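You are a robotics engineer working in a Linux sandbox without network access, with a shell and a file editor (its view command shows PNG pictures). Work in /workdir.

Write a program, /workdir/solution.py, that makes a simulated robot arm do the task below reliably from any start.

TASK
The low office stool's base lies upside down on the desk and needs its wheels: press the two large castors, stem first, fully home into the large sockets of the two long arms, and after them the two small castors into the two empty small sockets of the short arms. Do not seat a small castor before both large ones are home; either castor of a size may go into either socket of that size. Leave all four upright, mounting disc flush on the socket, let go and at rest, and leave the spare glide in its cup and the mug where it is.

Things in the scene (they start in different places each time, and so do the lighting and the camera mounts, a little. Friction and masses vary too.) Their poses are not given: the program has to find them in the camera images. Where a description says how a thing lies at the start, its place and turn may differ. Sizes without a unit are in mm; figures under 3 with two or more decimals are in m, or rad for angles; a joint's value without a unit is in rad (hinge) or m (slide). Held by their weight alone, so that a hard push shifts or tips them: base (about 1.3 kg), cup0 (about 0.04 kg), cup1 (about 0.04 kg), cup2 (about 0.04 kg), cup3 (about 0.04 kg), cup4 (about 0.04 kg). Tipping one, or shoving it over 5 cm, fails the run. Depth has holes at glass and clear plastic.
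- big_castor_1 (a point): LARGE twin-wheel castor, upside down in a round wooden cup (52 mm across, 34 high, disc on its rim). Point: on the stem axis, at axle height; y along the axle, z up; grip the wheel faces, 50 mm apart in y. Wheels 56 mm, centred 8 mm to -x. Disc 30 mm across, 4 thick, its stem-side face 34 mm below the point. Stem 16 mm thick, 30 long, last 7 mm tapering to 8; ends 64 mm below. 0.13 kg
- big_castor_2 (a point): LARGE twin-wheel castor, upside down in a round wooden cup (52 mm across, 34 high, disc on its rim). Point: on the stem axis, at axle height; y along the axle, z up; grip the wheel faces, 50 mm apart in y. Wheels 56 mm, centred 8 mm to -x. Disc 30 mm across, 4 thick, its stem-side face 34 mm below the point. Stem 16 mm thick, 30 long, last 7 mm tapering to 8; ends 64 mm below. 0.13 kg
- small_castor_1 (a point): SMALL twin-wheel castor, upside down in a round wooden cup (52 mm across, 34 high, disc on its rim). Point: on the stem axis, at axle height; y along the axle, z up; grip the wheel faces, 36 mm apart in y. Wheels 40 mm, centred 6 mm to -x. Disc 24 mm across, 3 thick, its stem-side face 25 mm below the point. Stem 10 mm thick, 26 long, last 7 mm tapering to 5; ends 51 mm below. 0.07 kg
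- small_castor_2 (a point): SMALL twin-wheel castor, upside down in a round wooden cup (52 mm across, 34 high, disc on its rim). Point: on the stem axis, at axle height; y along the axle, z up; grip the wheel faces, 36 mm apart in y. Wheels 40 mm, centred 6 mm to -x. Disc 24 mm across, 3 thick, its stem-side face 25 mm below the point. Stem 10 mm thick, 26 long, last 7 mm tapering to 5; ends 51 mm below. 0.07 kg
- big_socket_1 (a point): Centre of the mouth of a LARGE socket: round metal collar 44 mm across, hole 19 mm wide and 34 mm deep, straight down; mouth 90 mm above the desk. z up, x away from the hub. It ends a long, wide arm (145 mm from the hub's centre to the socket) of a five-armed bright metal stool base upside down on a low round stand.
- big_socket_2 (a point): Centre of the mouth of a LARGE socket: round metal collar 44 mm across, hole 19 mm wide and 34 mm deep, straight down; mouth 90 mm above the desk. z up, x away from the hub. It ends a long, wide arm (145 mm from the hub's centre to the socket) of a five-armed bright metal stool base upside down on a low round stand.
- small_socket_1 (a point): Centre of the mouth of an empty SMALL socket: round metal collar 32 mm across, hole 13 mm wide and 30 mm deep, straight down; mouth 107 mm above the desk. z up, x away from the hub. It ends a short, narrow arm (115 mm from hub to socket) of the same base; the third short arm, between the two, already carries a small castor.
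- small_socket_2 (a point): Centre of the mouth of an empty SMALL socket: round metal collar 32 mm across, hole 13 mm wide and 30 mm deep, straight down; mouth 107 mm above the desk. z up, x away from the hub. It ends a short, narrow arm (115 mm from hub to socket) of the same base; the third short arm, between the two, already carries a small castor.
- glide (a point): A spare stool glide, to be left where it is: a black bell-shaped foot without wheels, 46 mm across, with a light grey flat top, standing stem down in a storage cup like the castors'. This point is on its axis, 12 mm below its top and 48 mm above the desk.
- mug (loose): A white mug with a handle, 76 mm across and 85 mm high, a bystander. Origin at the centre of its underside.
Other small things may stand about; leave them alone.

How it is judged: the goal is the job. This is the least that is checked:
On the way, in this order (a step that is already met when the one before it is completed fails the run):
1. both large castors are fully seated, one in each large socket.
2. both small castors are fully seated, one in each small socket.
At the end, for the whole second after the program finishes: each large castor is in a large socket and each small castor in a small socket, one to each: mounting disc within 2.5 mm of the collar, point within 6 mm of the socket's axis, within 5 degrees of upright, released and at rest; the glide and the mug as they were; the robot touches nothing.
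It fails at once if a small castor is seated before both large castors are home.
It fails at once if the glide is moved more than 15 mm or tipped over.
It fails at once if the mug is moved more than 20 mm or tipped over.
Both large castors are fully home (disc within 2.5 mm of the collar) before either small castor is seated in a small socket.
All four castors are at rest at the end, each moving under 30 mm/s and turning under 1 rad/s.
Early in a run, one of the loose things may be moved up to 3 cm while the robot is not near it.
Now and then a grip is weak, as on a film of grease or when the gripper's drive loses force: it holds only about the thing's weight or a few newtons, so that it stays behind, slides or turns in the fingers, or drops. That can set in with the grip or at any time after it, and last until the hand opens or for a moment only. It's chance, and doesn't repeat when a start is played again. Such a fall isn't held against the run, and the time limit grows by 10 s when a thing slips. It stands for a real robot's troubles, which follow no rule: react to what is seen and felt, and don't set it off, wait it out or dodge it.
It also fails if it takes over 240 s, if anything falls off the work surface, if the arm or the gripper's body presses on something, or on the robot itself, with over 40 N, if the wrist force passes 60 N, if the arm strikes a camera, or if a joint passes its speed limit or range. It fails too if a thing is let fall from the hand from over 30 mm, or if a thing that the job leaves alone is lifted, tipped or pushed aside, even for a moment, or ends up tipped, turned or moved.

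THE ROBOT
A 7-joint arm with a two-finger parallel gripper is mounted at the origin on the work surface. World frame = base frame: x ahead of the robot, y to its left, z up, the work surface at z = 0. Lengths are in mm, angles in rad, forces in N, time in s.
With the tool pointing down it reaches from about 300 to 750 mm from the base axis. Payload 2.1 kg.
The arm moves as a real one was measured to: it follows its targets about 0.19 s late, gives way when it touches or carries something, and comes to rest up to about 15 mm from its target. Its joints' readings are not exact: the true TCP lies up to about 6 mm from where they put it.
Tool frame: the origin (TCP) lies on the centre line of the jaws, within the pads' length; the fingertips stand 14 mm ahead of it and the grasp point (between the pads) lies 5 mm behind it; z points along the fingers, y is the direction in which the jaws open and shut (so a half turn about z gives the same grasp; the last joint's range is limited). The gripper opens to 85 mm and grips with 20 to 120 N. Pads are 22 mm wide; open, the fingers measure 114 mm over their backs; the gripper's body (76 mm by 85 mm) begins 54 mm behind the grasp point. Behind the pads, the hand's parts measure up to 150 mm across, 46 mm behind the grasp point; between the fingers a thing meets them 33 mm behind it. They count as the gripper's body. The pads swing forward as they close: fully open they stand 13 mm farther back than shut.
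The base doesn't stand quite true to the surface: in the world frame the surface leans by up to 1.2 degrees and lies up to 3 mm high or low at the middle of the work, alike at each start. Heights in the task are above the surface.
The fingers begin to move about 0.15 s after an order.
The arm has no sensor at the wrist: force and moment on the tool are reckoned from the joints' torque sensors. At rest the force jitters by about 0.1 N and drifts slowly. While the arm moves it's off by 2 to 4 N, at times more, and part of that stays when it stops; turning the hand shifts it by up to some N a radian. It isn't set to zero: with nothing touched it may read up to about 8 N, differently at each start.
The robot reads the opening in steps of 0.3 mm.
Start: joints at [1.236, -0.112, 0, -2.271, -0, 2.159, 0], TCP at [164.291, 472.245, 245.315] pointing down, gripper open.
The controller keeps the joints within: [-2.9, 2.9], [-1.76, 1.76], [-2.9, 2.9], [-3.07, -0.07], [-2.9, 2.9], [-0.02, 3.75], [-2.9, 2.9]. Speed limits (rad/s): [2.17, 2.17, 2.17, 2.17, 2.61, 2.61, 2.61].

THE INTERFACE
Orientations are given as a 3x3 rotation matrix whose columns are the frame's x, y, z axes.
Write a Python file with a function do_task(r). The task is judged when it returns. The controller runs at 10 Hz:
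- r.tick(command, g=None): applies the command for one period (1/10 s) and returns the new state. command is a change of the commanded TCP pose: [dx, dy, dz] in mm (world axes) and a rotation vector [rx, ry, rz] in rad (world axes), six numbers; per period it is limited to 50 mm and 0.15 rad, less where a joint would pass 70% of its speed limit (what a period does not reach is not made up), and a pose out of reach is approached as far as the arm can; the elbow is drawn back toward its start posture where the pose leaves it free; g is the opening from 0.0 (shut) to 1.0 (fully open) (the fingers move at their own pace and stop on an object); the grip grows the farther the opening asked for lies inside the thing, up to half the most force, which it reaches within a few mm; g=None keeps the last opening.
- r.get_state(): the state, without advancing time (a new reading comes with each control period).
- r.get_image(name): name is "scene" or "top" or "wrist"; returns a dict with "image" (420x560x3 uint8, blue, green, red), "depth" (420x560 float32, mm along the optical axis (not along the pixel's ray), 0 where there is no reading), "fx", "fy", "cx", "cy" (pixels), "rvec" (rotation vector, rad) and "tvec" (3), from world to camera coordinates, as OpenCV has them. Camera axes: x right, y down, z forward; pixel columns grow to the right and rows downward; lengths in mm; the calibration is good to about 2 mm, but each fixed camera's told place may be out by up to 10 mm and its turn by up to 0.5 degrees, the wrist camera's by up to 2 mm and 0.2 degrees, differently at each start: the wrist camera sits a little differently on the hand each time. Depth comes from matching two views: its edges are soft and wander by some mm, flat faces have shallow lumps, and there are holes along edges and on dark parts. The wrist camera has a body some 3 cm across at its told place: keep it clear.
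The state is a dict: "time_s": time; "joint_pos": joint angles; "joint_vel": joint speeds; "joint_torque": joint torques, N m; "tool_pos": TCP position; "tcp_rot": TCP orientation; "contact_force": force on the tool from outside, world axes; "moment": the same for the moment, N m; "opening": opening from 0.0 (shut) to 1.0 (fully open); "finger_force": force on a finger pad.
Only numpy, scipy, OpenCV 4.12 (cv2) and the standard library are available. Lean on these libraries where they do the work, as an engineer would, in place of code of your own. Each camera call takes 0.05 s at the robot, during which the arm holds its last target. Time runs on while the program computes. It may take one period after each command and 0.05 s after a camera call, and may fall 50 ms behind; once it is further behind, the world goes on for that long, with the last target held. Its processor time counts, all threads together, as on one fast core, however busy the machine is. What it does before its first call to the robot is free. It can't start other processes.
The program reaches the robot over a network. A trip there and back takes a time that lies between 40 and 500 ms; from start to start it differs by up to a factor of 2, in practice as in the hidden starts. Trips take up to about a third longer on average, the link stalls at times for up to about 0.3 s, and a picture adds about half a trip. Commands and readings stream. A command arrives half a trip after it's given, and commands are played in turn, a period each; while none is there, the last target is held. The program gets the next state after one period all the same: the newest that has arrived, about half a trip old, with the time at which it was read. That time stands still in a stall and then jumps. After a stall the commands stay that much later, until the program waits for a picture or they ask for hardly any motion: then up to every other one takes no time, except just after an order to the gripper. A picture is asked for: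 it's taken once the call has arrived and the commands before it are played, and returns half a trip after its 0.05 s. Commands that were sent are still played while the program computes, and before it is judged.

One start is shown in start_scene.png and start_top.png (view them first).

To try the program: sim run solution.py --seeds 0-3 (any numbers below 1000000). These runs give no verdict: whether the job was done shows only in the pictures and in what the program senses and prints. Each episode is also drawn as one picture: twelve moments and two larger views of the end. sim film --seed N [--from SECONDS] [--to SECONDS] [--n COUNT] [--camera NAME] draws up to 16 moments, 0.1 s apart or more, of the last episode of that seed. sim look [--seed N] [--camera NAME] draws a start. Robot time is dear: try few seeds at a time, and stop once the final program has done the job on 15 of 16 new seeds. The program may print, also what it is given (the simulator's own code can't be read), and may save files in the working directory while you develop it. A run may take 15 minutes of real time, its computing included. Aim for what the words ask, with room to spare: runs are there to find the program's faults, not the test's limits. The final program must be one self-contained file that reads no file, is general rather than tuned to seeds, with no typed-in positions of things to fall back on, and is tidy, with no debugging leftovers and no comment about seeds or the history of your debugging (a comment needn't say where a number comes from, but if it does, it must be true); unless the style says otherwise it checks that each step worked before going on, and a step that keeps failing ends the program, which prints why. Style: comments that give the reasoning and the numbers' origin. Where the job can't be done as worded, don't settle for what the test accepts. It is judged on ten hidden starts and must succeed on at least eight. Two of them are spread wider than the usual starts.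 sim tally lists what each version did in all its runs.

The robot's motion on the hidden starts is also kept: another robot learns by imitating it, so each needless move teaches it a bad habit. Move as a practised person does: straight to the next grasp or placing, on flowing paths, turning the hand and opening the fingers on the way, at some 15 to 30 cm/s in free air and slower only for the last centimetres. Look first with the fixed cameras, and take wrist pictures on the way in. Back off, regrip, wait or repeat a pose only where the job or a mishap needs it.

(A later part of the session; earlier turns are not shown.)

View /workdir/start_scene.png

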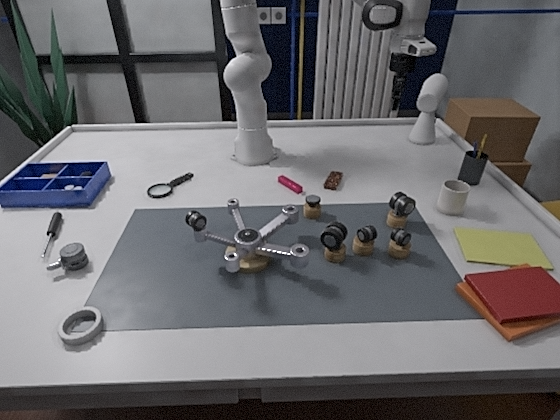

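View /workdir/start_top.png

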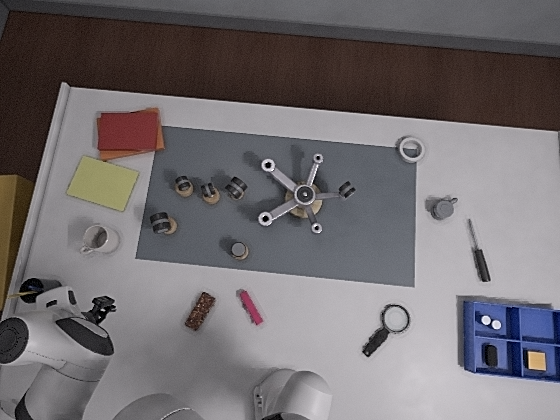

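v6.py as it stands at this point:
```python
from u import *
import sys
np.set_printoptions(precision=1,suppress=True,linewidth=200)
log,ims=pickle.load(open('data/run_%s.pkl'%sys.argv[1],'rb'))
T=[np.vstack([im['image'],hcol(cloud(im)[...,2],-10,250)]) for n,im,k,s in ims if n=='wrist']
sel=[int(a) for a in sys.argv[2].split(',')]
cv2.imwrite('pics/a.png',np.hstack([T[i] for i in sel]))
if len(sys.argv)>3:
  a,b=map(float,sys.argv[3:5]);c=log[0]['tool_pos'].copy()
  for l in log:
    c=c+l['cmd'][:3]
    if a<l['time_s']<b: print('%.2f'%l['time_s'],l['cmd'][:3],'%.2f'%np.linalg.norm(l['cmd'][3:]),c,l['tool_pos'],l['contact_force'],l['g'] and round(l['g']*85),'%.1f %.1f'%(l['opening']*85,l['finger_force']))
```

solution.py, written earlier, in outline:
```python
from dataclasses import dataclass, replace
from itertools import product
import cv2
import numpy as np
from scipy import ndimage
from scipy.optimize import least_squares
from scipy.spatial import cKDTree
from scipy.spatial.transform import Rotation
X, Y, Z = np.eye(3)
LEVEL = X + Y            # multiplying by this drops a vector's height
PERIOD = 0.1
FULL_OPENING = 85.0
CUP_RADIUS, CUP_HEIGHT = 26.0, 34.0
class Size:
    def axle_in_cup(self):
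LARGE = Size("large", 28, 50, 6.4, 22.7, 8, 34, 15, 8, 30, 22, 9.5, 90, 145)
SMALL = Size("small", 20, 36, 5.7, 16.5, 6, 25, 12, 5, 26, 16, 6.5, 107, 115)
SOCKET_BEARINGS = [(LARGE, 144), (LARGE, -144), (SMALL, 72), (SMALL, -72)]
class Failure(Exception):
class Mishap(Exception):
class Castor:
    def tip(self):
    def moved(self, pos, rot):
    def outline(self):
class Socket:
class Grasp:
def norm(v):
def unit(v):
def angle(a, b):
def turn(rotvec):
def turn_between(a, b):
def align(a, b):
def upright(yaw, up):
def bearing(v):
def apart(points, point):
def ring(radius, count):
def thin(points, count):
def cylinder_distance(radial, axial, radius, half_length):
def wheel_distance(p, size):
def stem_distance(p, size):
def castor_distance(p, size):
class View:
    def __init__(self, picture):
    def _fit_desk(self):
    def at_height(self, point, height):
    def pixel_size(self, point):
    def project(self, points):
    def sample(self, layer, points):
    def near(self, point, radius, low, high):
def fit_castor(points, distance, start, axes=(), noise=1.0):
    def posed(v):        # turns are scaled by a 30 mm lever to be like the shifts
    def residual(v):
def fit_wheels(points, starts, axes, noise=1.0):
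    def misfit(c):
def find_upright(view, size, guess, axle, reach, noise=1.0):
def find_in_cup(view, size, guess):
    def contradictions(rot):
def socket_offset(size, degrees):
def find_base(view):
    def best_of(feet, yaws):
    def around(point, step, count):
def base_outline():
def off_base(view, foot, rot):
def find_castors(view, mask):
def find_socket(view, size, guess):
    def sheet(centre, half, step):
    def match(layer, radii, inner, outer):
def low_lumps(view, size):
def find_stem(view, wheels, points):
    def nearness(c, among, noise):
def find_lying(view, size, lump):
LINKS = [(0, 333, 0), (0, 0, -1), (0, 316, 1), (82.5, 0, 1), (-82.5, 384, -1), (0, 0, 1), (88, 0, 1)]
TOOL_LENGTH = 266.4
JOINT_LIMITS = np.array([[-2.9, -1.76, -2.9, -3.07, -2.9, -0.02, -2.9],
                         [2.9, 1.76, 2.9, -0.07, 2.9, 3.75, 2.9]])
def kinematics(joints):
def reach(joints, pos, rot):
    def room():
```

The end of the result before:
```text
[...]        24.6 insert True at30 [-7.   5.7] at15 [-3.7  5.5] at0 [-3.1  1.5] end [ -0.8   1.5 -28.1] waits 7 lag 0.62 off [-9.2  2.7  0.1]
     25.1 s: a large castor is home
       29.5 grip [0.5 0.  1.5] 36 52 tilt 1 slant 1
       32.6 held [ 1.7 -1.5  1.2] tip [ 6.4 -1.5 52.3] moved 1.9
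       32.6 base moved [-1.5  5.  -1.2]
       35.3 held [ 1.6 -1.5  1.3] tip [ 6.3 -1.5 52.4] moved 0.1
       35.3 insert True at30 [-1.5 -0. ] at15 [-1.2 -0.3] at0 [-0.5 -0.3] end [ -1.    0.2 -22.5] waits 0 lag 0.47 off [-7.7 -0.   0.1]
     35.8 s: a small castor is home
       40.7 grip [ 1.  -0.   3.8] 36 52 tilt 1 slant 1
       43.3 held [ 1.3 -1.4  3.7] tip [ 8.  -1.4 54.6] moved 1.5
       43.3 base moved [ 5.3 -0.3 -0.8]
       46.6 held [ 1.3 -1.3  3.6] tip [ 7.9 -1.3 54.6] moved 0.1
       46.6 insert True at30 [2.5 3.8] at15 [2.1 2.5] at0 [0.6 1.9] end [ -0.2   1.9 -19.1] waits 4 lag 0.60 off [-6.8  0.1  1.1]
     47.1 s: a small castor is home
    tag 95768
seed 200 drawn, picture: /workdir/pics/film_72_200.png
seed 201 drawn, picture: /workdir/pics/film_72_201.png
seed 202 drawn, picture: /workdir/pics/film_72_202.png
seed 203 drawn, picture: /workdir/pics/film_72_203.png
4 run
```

```bash
cd /workdir && sim tally | tail -3; cat > v8.py <<'E'
import pickle,sys,cv2,numpy as np
T=[]
for t in sys.argv[1:]:
    log,ims=pickle.load(open('data/run_%s.pkl'%t,'rb'))
    tops=[im['image'] for n,im,k,s in ims if n=='top']
    a,b=[cv2.cvtColor(i,cv2.COLOR_BGR2GRAY) for i in (tops[1],tops[-1])]
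    T.append(cv2.resize(np.dstack([a,a,b])[60:330,100:500],None,fx=2.2,fy=2.2,interpolation=cv2.INTER_CUBIC))
cv2.imwrite('pics/a.png',np.vstack([np.hstack(T[:2]),np.hstack(T[2:])]))
E
python v8.py 135359 107777 91518 95768; python v6.py 135359 0 19 29 >/tmp/tr; python v8.py 135359 107777 91518 95768; cat /tmp/tr
```

View /workdir/pics/a.png

```text
version 14, devt.py: 1 runs, on seeds 8; peak wrist force 19 N, highest fall 14 mm, largest shift of a thing to be left alone 6 mm
version 15, dev.py: 4 runs, on seeds 200-203; peak wrist force 9 N, highest fall 0 mm, largest shift of a thing to be left alone 7 mm
The program as it stands hasn't run.
19.07 [-2.2 -1.1  5.3] 0.00 [616.7 296.5  74.9] [615.7 295.2  69.2] [ 1.5  5.3 10. ] None 49.3 62.3
19.14 [-4.4 -1.3 11.4] 0.00 [612.3 295.2  86.3] [615.7 295.2  69.2] [1.4 5.3 9.8] None 49.3 62.3
19.23 [-0.2  0.5 14.4] 0.00 [612.1 295.7 100.7] [615.7 295.2  69.2] [1.2 5.7 9.9] None 49.3 62.3
19.36 [-0.1 -0.8 14.6] 0.00 [612.  294.9 115.3] [615.7 295.3  69.2] [1.4 5.5 9.6] None 49.3 62.3
19.46 [ 0.3 -9.  14.8] 0.00 [612.3 285.9 130.2] [615.7 295.3  69.2] [1.5 5.6 9.4] None 49.3 62.3
19.53 [  0.7 -17.7  14.6] 0.00 [612.9 268.3 144.8] [615.7 295.3  69.2] [1.2 5.8 9.4] None 49.3 62.3
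19.65 [  1.  -24.   13.6] 0.00 [613.9 244.3 158.4] [615.7 295.3  69.2] [1.2 5.7 9.2] None 49.3 62.3
19.72 [  1.1 -25.7  11.5] 0.00 [615.  218.5 169.8] [615.7 295.3  69.3] [1.7 5.9 7.2] None 49.3 62.4
19.82 [  1.1 -26.3   9.9] 0.00 [616.1 192.2 179.8] [615.8 295.4  69.6] [2.2 5.6 4.2] None 49.3 62.2
19.95 [  1.1 -26.6   8.8] 0.00 [617.2 165.7 188.6] [616.5 296.5  74.6] [2.9 8.3 4. ] None 49.3 62.2
20.07 [  1.2 -27.    8. ] 0.00 [618.3 138.6 196.6] [618.7 298.   87.4] [1.9 6.3 2.9] None 49.3 62.2
20.15 [  1.2 -27.3   7.3] 0.00 [619.5 111.3 203.9] [619.6 297.  100.1] [1.7 7.  3.3] None 49.3 62.2
20.23 [  1.2 -27.4   6.7] 0.00 [620.7  83.9 210.6] [620.6 292.8 112.7] [1.4 8.2 3.6] None 49.3 62.2
20.31 [  1.2 -27.6   6.2] 0.00 [621.9  56.3 216.8] [621.8 283.2 126.7] [2.7 8.9 4.9] None 49.3 62.2
20.38 [  1.2 -27.7   5.7] 0.00 [623.2  28.7 222.5] [623.  271.4 137.3] [2.4 8.5 5.6] None 49.3 62.2
20.48 [  1.2 -27.7   5.3] 0.00 [624.4   0.9 227.7] [625.2 247.3 151.7] [4. 8. 6.] None 49.3 62.1
20.68 [  1.2 -27.8   4.8] 0.00 [625.6 -26.9 232.5] [629.1 188.4 173.8] [2.3 6.6 4.8] None 49.3 62.1
20.77 [  1.2 -27.9   4.3] 0.00 [626.8 -54.8 236.9] [629.8 159.2 182.3] [2.2 7.8 4.8] None 49.3 62.1
20.88 [  1.2 -27.9   3.8] 0.00 [628.1 -82.7 240.7] [630.  131.2 189.8] [2.3 7.4 4.7] None 49.3 62.1
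20.98 [  1.2 -28.    3.3] 0.00 [ 629.3 -110.7  244. ] [630.1 103.8 196.8] [2.4 8.1 4.4] None 49.3 62.1
21.07 [  1.2 -28.1   2.6] 0.00 [ 630.6 -138.8  246.6] [630.2  76.3 203.3] [2.4 6.9 4.9] None 49.3 62.1
21.18 [  1.2 -27.5   1.7] 0.00 [ 631.8 -166.3  248.3] [630.4  48.6 209.5] [1.7 7.2 4.2] None 49.3 62.1
21.27 [  1.  -22.6   0.4] 0.00 [ 632.8 -188.9  248.7] [630.4  20.6 214.9] [2.4 6.3 6.7] None 49.3 62.1
21.38 [  1.1 -17.1  -0.7] 0.00 [ 633.8 -206.   248. ] [629.3  -7.6 219.2] [2.2 6.8 4.8] None 49.3 62.1
21.42 [  1.1 -11.5  -1.3] 0.00 [ 634.9 -217.5  246.7] [628.7 -19.2 220.8] [1.5 7.4 5.1] None 49.3 62.1
21.50 [ 0.8 -5.9 -1.2] 0.00 [ 635.7 -223.5  245.5] [627.6 -42.4 224.1] [1.8 6.8 5.2] None 49.3 62.1
22.53 [ 3.2 -3.2 -4.4] 0.00 [ 639.  -226.7  241.1] [ 629.8 -223.8  237.9] [2.  7.9 4.3] None 49.3 62.1
22.63 [ 5.5 -4.4 -9.6] 0.00 [ 644.5 -231.2  231.5] [ 630.3 -223.5  238.5] [1.6 8.  4.6] None 49.3 62.1
22.78 [  1.7  -2.8 -11.5] 0.00 [ 646.2 -234.   220. ] [ 630.5 -223.5  239.2] [1.9 7.5 4.2] None 49.3 62.1
22.88 [ 0.6 -0.9 -9. ] 0.00 [ 646.8 -234.9  211. ] [ 630.6 -223.5  239.3] [1.4 7.2 4.5] None 49.3 62.1
22.98 [ 0.1  0.  -5.6] 0.00 [ 646.9 -234.8  205.5] [ 630.5 -223.5  239.3] [1.5 7.1 4.5] None 49.3 62.1
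23.09 [ 0.1 -0.  -5.5] 0.00 [ 647.  -234.8  200. ] [ 630.8 -223.6  238.8] [1.  7.5 4.4] None 49.3 62.1
23.17 [ 0.1 -0.  -5.5] 0.00 [ 647.1 -234.9  194.5] [ 631.4 -224.   237.2] [0.7 7.1 5.5] None 49.3 62.1
23.27 [ 0.1 -0.  -5.5] 0.00 [ 647.2 -234.9  189. ] [ 632.3 -225.4  231.5] [2.9 7.4 5.4] None 49.3 62.1
23.39 [ 0.1  0.1 -5.5] 0.00 [ 647.3 -234.8  183.5] [ 633.8 -228.3  218.9] [2.1 7.2 5.3] None 49.3 62.1
23.48 [ 0.1 -0.1 -5.5] 0.00 [ 647.4 -234.9  178. ] [ 635.2 -230.1  209. ] [2.  6.4 4.2] None 49.3 62.1
23.55 [ 0.  -0.1 -5.5] 0.00 [ 647.4 -235.   172.4] [ 636.2 -230.9  203. ] [2.9 7.2 4.8] None 49.3 62.1
23.59 [ 0.  -0.3 -5.3] 0.00 [ 647.4 -235.3  167.2] [ 636.7 -231.2  199.9] [1.3 6.8 4.9] None 49.3 62.1
23.78 [-0.1 -0.2  0. ] 0.00 [ 647.3 -235.5  167.2] [ 639.1 -231.2  190.2] [1.7 7.1 5.2] None 49.3 62.1
23.86 [ 1.2 -1.2  0.1] 0.00 [ 648.6 -236.7  167.3] [ 640.  -231.2  187.3] [1.3 7.5 4.1] None 49.3 62.1
23.97 [ 0.6 -0.9  0.1] 0.00 [ 649.2 -237.6  167.3] [ 640.8 -231.1  182.4] [2.  6.2 6.1] None 49.3 62.1
24.07 [ 0.2 -0.7  0.1] 0.00 [ 649.4 -238.2  167.4] [ 641.1 -231.1  177.2] [2.3 7.1 6. ] None 49.3 62.1
24.15 [ 0.  -0.5  0.1] 0.00 [ 649.4 -238.7  167.5] [ 641.2 -231.1  172.7] [1.7 7.3 5.6] None 49.3 62.1
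24.29 [ 0.  -0.3  0.1] 0.00 [ 649.4 -239.1  167.5] [ 641.3 -231.2  165.9] [2.4 6.8 4.6] None 49.3 62.1
24.38 [ 0.  -0.3  0.1] 0.00 [ 649.5 -239.4  167.6] [ 641.3 -231.3  163.7] [2.5 6.7 4.6] None 49.3 62.1
24.45 [ 0.  -0.2  0.1] 0.00 [ 649.5 -239.6  167.7] [ 641.4 -231.4  163.1] [1.7 6.7 4.7] None 49.3 62.0
24.55 [-0.  -0.2  0.1] 0.00 [ 649.5 -239.8  167.8] [ 641.3 -231.8  163.1] [2.  6.9 4.1] None 49.3 62.0
24.68 [-0.  -0.1  0.3] 0.00 [ 649.5 -239.9  168. ] [ 641.2 -232.3  163. ] [2.1 7.3 4. ] None 49.3 62.0
24.74 [ 0.3 -0.3  0.7] 0.00 [ 649.8 -240.2  168.7] [ 641.1 -232.5  162.9] [2.1 7.1 3.9] None 49.3 62.0
24.88 [ 0.3 -0.3  0.6] 0.00 [ 650.1 -240.5  169.3] [ 641.1 -232.8  162.8] [1.9 6.9 3.6] None 49.3 62.0
24.99 [ 0.4 -0.5  0.5] 0.00 [ 650.5 -241.   169.8] [ 641.  -232.8  162.8] [1.9 6.5 3.7] None 49.3 62.0
25.09 [ 0.3 -0.5  0.5] 0.00 [ 650.8 -241.5  170.3] [ 641.  -232.8  162.7] [2.2 6.4 3.6] None 49.3 62.0
25.19 [ 0.2 -0.5  0.4] 0.00 [ 651.1 -242.   170.6] [ 641.1 -232.7  162.7] [2.4 6.2 3.6] None 49.3 62.0
25.29 [ 0.2 -0.5  0.3] 0.00 [ 651.2 -242.5  170.9] [ 641.1 -232.6  162.7] [2.4 6.3 3.9] None 49.3 62.0
25.38 [ 0.1 -0.4  0.2] 0.00 [ 651.3 -243.   171.2] [ 641.3 -232.8  162.9] [2.5 5.9 4.6] None 49.3 62.0
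25.38 [ 0.  -0.3  0.1] 0.00 [ 651.3 -243.3  171.3] [ 641.3 -232.8  162.9] [2.5 5.9 4.6] None 49.3 62.0
25.57 [0. 0. 0.] 0.00 [ 651.3 -243.3  171.3] [ 642.2 -233.5  164.1] [2.3 6.1 5. ] None 49.3 62.0
25.65 [-0.2 -0.2 -3.7] 0.00 [ 651.1 -243.4  167.6] [ 642.6 -233.9  164.6] [2.6 7.2 5.1] None 49.3 62.0
25.77 [ 0.  -0.1 -3.9] 0.00 [ 651.2 -243.5  163.7] [ 643.  -234.6  165.3] [2.3 7.5 4.3] None 49.3 62.0
25.89 [ 0.  -0.1 -3.9] 0.00 [ 651.2 -243.6  159.8] [ 643.3 -235.2  165.8] [2.5 7.7 4.6] None 49.3 62.0
25.98 [ 0.  -0.1 -3.9] 0.00 [ 651.2 -243.7  155.9] [ 643.4 -235.6  166.1] [2.6 7.3 5.1] None 49.3 62.0
26.07 [ 0.  -0.1 -3.9] 0.00 [ 651.3 -243.8  152. ] [ 643.5 -236.   166.3] [2.2 7.3 4.8] None 49.3 62.0
26.12 [ 0.  -0.1 -3.9] 0.00 [ 651.3 -243.9  148.1] [ 643.5 -236.1  166.4] [2.6 6.6 5. ] None 49.3 62.0
26.23 [ 0.  -0.1 -3.9] 0.00 [ 651.4 -244.   144.1] [ 643.4 -236.2  166.1] [2.1 7.1 4.8] None 49.3 62.0
26.38 [ 0.  -0.1 -3.9] 0.00 [ 651.4 -244.1  140.2] [ 642.8 -236.1  163.1] [1.7 7.9 5.6] None 49.3 62.0
26.48 [ 0.  -0.1 -3.9] 0.00 [ 651.4 -244.1  136.3] [ 642.8 -236.3  159.5] [1.8 7.9 4.6] None 49.3 62.0
26.58 [ 0.  -0.1 -3. ] 0.00 [ 651.5 -244.2  133.3] [ 643.2 -236.5  155.3] [2.9 6.8 4.7] None 49.3 62.0
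26.62 [0. 0. 0.] 0.00 [ 651.5 -244.2  133.3] [ 643.3 -236.6  153.5] [2.3 7.8 5.1] None 49.3 62.0
26.73 [0. 0. 0.] 0.00 [ 651.5 -244.2  133.3] [ 643.5 -236.3  149.3] [2.3 6.  3.5] None 49.3 62.0
26.82 [0. 0. 0.] 0.00 [ 651.5 -244.2  133.3] [ 643.8 -236.1  145.3] [1.3 8.  5.2] None 49.3 62.0
27.68 [0. 0. 0.] 0.00 [ 651.5 -244.2  133.3] [ 643.7 -237.1  131. ] [1.2 7.2 7.6] 66 49.3 62.2
27.80 [0. 0. 0.] 0.00 [ 651.5 -244.2  133.3] [ 643.7 -237.1  131. ] [1.3 7.3 7.5] None 49.3 62.2
27.90 [0. 0. 0.] 0.00 [ 651.5 -244.2  133.3] [ 643.7 -237.1  131. ] [1.3 7.3 7.6] None 49.3 62.2
27.91 [0. 0. 0.] 0.00 [ 651.5 -244.2  133.3] [ 643.7 -237.1  131. ] [1.4 7.3 7.5] None 49.3 62.2
28.01 [0. 0. 0.] 0.00 [ 651.5 -244.2  133.3] [ 643.7 -237.1  131. ] [1.3 7.3 7.5] None 49.3 62.2
28.20 [0. 0. 0.] 0.00 [ 651.5 -244.2  133.3] [ 644.2 -237.3  131.2] [2.1 7.4 6.6] None 56.3 0.0
28.29 [-2.3  0.9  5.3] 0.00 [ 649.1 -243.3  138.6] [ 645.4 -237.9  131.6] [0.9 7.5 6.3] None 66.0 0.0
28.35 [-5.2  1.9 10.2] 0.00 [ 643.9 -241.4  148.8] [ 645.7 -238.1  131.6] [0.9 7.4 6.2] None 66.0 0.0
28.51 [-0.8  0.3 13.6] 0.00 [ 643.2 -241.1  162.4] [ 645.9 -238.3  131.7] [0.6 7.2 7.3] None 66.0 0.0
28.57 [-1.   2.  14.3] 0.00 [ 642.2 -239.1  176.7] [ 645.9 -238.3  131.7] [0.6 7.2 7.3] 52 66.0 0.0
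28.68 [-2.5  9.2 12.6] 0.02 [ 639.7 -229.9  189.3] [ 645.9 -238.3  131.7] [0.8 7.1 7.1] 52 66.0 0.0
28.79 [-4.4 17.7  9.6] 0.03 [ 635.3 -212.2  198.9] [ 645.9 -238.3  131.7] [0.7 7.  7.3] 52 66.0 0.0
28.91 [-6.  24.9  5.7] 0.04 [ 629.3 -187.3  204.6] [ 646.1 -238.4  132.3] [1.1 7.5 6.2] 52 66.0 0.0
28.98 [-6.5 27.5  2.2] 0.05 [ 622.8 -159.7  206.7] [ 646.8 -238.8  135.2] [1.7 7.7 5.7] 52 66.0 0.0
```

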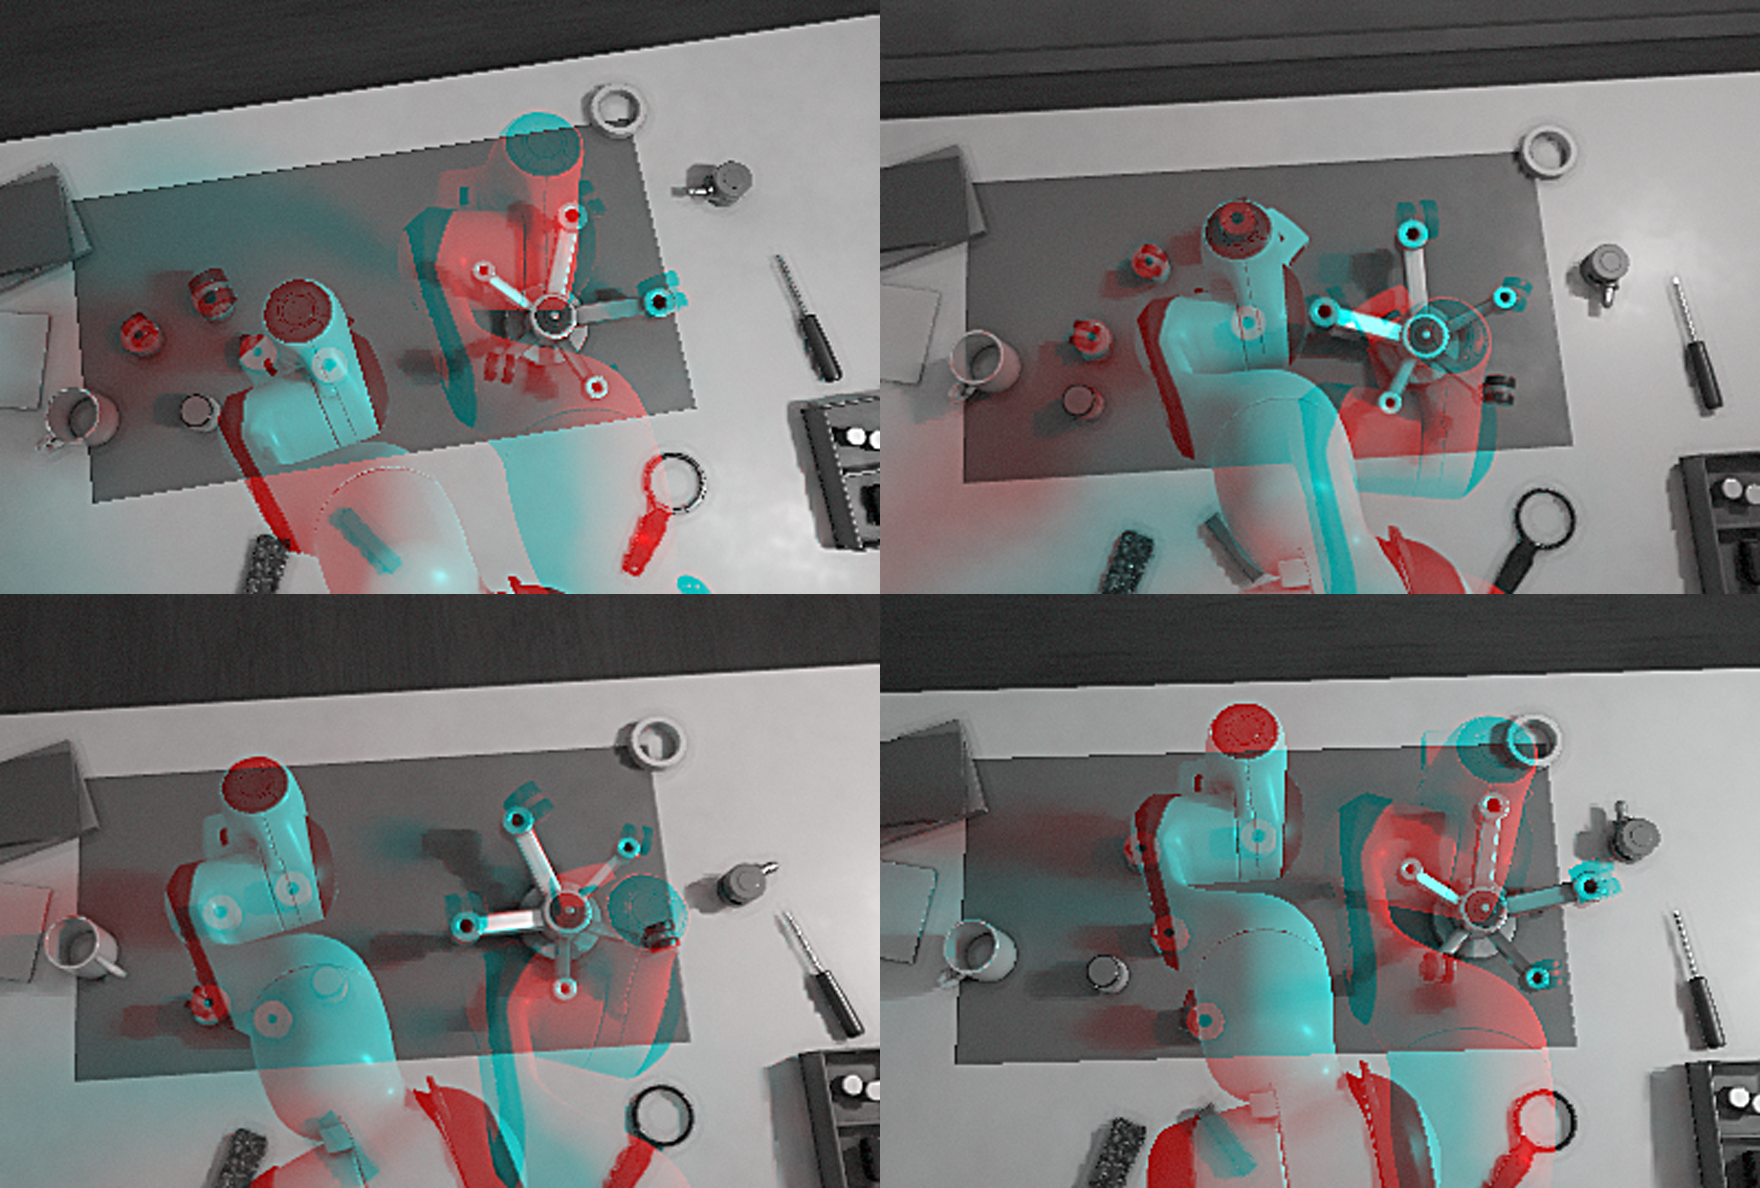

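```bash
cd /workdir && cat > t12.py <<'E'
from solution import *
import pickle
np.set_printoptions(precision=1,suppress=True,linewidth=200)
for t in (135359,107777,91518,95768):
    log,ims=pickle.load(open('data/run_%s.pkl'%t,'rb'))
    P=np.array([l['tool_pos'] for l in log]);F=np.array([l['finger_force'] for l in log]);T=np.array([l['time_s'] for l in log])
    C=ims[0][3]['tool_pos']+np.cumsum([l['cmd'][:3] for l in log],0)
    for i in np.flatnonzero((F[1:]>30)&(F[:-1]<=30))+1:
        A=upright(bearing(P[i]),Z)
        k=[i+np.argmax(P[i:,2]>P[i,2]+h) for h in (10,20,30)]
        print(t,'%.1f'%T[i],'err',(P[i]-C[i])@A,'lift',*[((P[j]-P[i])@A)[:2] for j in k], 'cmdmove',((C[i-1]-C[i-22])@A)[:2])
    for n,im,k,s in ims[2:]:
        if n=='wrist': A=upright(bearing(s['tool_pos']),Z);print('      look %.1f'%s['time_s'],(s['tool_pos']-C[k-1])@A,'last',(C[k-1]-C[k-5])@A)
E
python t12.py
```

```text
135359 6.0 err [-8.3  0.3  0.4] lift [4.  1.3] [ 4.5 -0.1] [ 4.5 -0.1] cmdmove [ 106.3 -189.1]
135359 7.3 err [  21.3   79.1 -133. ] lift [ 0.8 -1. ] [ 0.8 -1. ] [ 0.8 -1. ] cmdmove [-11.7 -53. ]
135359 19.0 err [-3.9 -0.8 -0.4] lift [3.9 1.2] [ 4.3 -0.1] [ 4.3 -0.1] cmdmove [ 7.7 16.4]
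135359 33.2 err [-5.9  1.  -0.2] lift [ 4.2 -0.7] [ 5.  -1.9] [ 2.5 -6.6] cmdmove [ 22.2 110.6]
135359 45.6 err [-6.9 -1.1 -0.9] lift [4.7 1.2] [7.1 0.7] [ 6.3 -3.6] cmdmove [66.5 54.3]
      look 4.2 [-10.5  -2.5  -0. ] last [ 23.1 -47.5 -15.5]
      look 9.5 [-6.5 -2.9 -7.4] last [ 34.5 -48.5  -7.4]
      look 12.7 [-5.1  2.3  2.1] last [ 0.1 -0.  -3. ]
      look 16.9 [-4.5  5.  -2.8] last [ 34.5  45.6 -10.3]
      look 22.5 [-6.  -2.8 -7.5] last [ 22.9 -52.6  -2.8]
      look 27.6 [-9.7  3.9 -2.3] last [ 0.1 -0.1 -3. ]
      look 31.6 [-10.    4.1  -0.3] last [ 12.   54.6 -14.3]
      look 36.5 [-9.9  4.1 -3.4] last [ 15.6 -52.2 -10.4]
      look 39.6 [-6.1  2.3  2.5] last [ 0.1 -0.  -3. ]
      look 43.9 [-5.4  4.8 -3. ] last [ 44.7  35.3 -10.1]
      look 49.0 [-3.3 -1.8 -5.3] last [ 10.1 -53.1  -0.4]
      look 52.0 [-6.   0.2  1.8] last [ 0.  -0.1 -3. ]
107777 5.7 err [-4.9 -0.5  0.4] lift [4.  1.8] [4.  1.8] [ 3.7 -0.1] cmdmove [ 137.3 -181.8]
107777 16.2 err [-4.5 -0.2  0.3] lift [3.8 0.4] [5.4 0.5] [ 4.1 -0.9] cmdmove [26.5 99.9]
107777 25.4 err [-6.6  0.5 -0.4] lift [ 6.1 -0.2] [ 6.1 -0.2] [ 6.2 -5. ] cmdmove [ 90.9 100.4]
107777 37.0 err [-4.2  0.2 -0.1] lift [ 4.6 -1.1] [ 4.6 -1.1] [ 2.2 -4.2] cmdmove [ 67.6 117.8]
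      look 3.9 [-11.4  -2.1   0.6] last [ 32.1 -44.2 -13.3]
      look 8.4 [-8.  -3.9 -4.7] last [ 35.2 -41.9  -1.5]
      look 11.9 [-5.1  2.8  1.4] last [ 0. -0. -3.]
      look 14.6 [-8.4  4.4 -1.8] last [ 14.8  47.6 -19.6]
      look 18.2 [ 8.6  0.4 -0.9] last [-37.5 -32.5  12.3]
      look 21.1 [-3.2  1.5  2.9] last [ 0. -0. -3.]
      look 23.9 [-7.6  3.5 -2.3] last [ 35.8  38.9 -21.8]
      look 28.5 [-9.8 -1.4 -1.4] last [ 20.4 -50.  -17.4]
      look 31.5 [-5.5  3.3  2.5] last [ 0. -0. -3.]
      look 35.4 [-11.3   4.7   0.5] last [ 27.1  44.9 -18. ]
      look 39.7 [ 3.4  5.4 -3.2] last [ -4.9 -55.5   1. ]
      look 42.5 [-5.5  2.4  2.5] last [ 0.  -0.1 -3. ]
91518 5.7 err [-5.1  2.1 -0.1] lift [ 3.4 -1.3] [ 4.4 -1.9] [ 4.  -5.1] cmdmove [ 125.7 -149.7]
91518 17.5 err [-8.6 -0.4  1. ] lift [4.9 0.5] [ 5.1 -1.4] [ 5.1 -1.4] cmdmove [25.9 74.2]
91518 27.3 err [-6.1  0.3  1.1] lift [ 3.5 -1.4] [ 3.5 -1.4] [ 3.4 -5. ] cmdmove [ 21.6 136.7]
91518 39.2 err [-5.   0.2  0. ] lift [ 5.2 -1.3] [ 3.2 -6. ] [ 3.2 -6. ] cmdmove [ 46.9 132. ]
91518 42.6 err [-9.5 -4.2 24.6] lift [0. 0.] [0. 0.] [0. 0.] cmdmove [ 149.4 -401. ]
      look 3.9 [-9.1 -4.  -1.8] last [ 36.3 -43.3 -13.6]
      look 8.4 [-8.3 -3.2 -4.6] last [ 21.7 -52.2   1.8]
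      look 11.9 [-6.5  2.4  2.3] last [ 0.  -0.1 -3. ]
      look 15.9 [-10.4   3.2   0.6] last [ 8.  31.3 -9. ]
      look 20.0 [ 4.8  2.9 -5. ] last [ -1.6 -57.2   2.8]
      look 22.9 [-4.5  3.9  3.8] last [ 0.  -0.1 -3. ]
      look 25.7 [-4.4 -1.   4.1] last [  3.8  54.1 -20.3]
      look 30.4 [-10.9  -2.3  -3.6] last [ 43.8 -39.6  -5.7]
      look 33.8 [-5.2  3.7  3.6] last [ 0. -0. -3.]
      look 37.7 [-10.5   2.9   1.4] last [ 18.1  50.1 -17.4]
      look 42.2 [-6.1  5.6 -1.8] last [ 19.5 -53.2   0.1]
      look 45.2 [-5.2  0.7  6.5] last [ 0. -0. -3.]
95768 5.8 err [-6.9  2.  -0.7] lift [ 5.7 -2.4] [ 5.7 -2.4] [ 5.7 -4.4] cmdmove [ 161.  -175.4]
95768 17.7 err [-4.   0.6  0.8] lift [ 0.7 -1.6] [ 0.1 -4.2] [  0.6 -11.8] cmdmove [ 6.7 84.2]
95768 29.5 err [-5.8  1.4 -0.3] lift [ 4.4 -1.7] [ 4.9 -3.9] [ 3.2 -9.1] cmdmove [  6.8 141.2]
95768 40.7 err [-8.1 -1.   2.1] lift [4.4 1. ] [6.  0.4] [ 6.3 -1.6] cmdmove [75.6 84. ]
      look 4.1 [-9.  -2.  -2.4] last [ 39.1 -41.  -12.4]
      look 8.9 [-9.8 -1.2 -3.1] last [ 20.6 -50.9  -2.4]
      look 12.3 [-6.9  5.9  1.6] last [ 0.1 -0.1 -3. ]
      look 16.0 [-4.4 -2.2  1.5] last [  4.3  55.  -11.7]
      look 20.8 [-11.5  -3.1  -6.5] last [ 47.5 -32.8  -3.7]
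      look 24.6 [-7.3  3.2  1.8] last [ 0.  -0.1 -3. ]
      look 27.9 [-4.1  0.7  1.1] last [  2.2  55.2 -14.2]
      look 32.6 [-8.6 -0.1 -3.6] last [ 27.3 -49.4  -9.4]
      look 35.3 [-6.8  0.7  2.8] last [ 0.1 -0.1 -3. ]
      look 39.0 [-7.9  5.  -1.3] last [ 35.8  40.8 -11.5]
      look 43.3 [ 3.7 -1.5 -4.2] last [  5.  -56.    0.7]
      look 46.6 [-5.1  2.3  3.8] last [ 0.  -0.1 -3. ]
```

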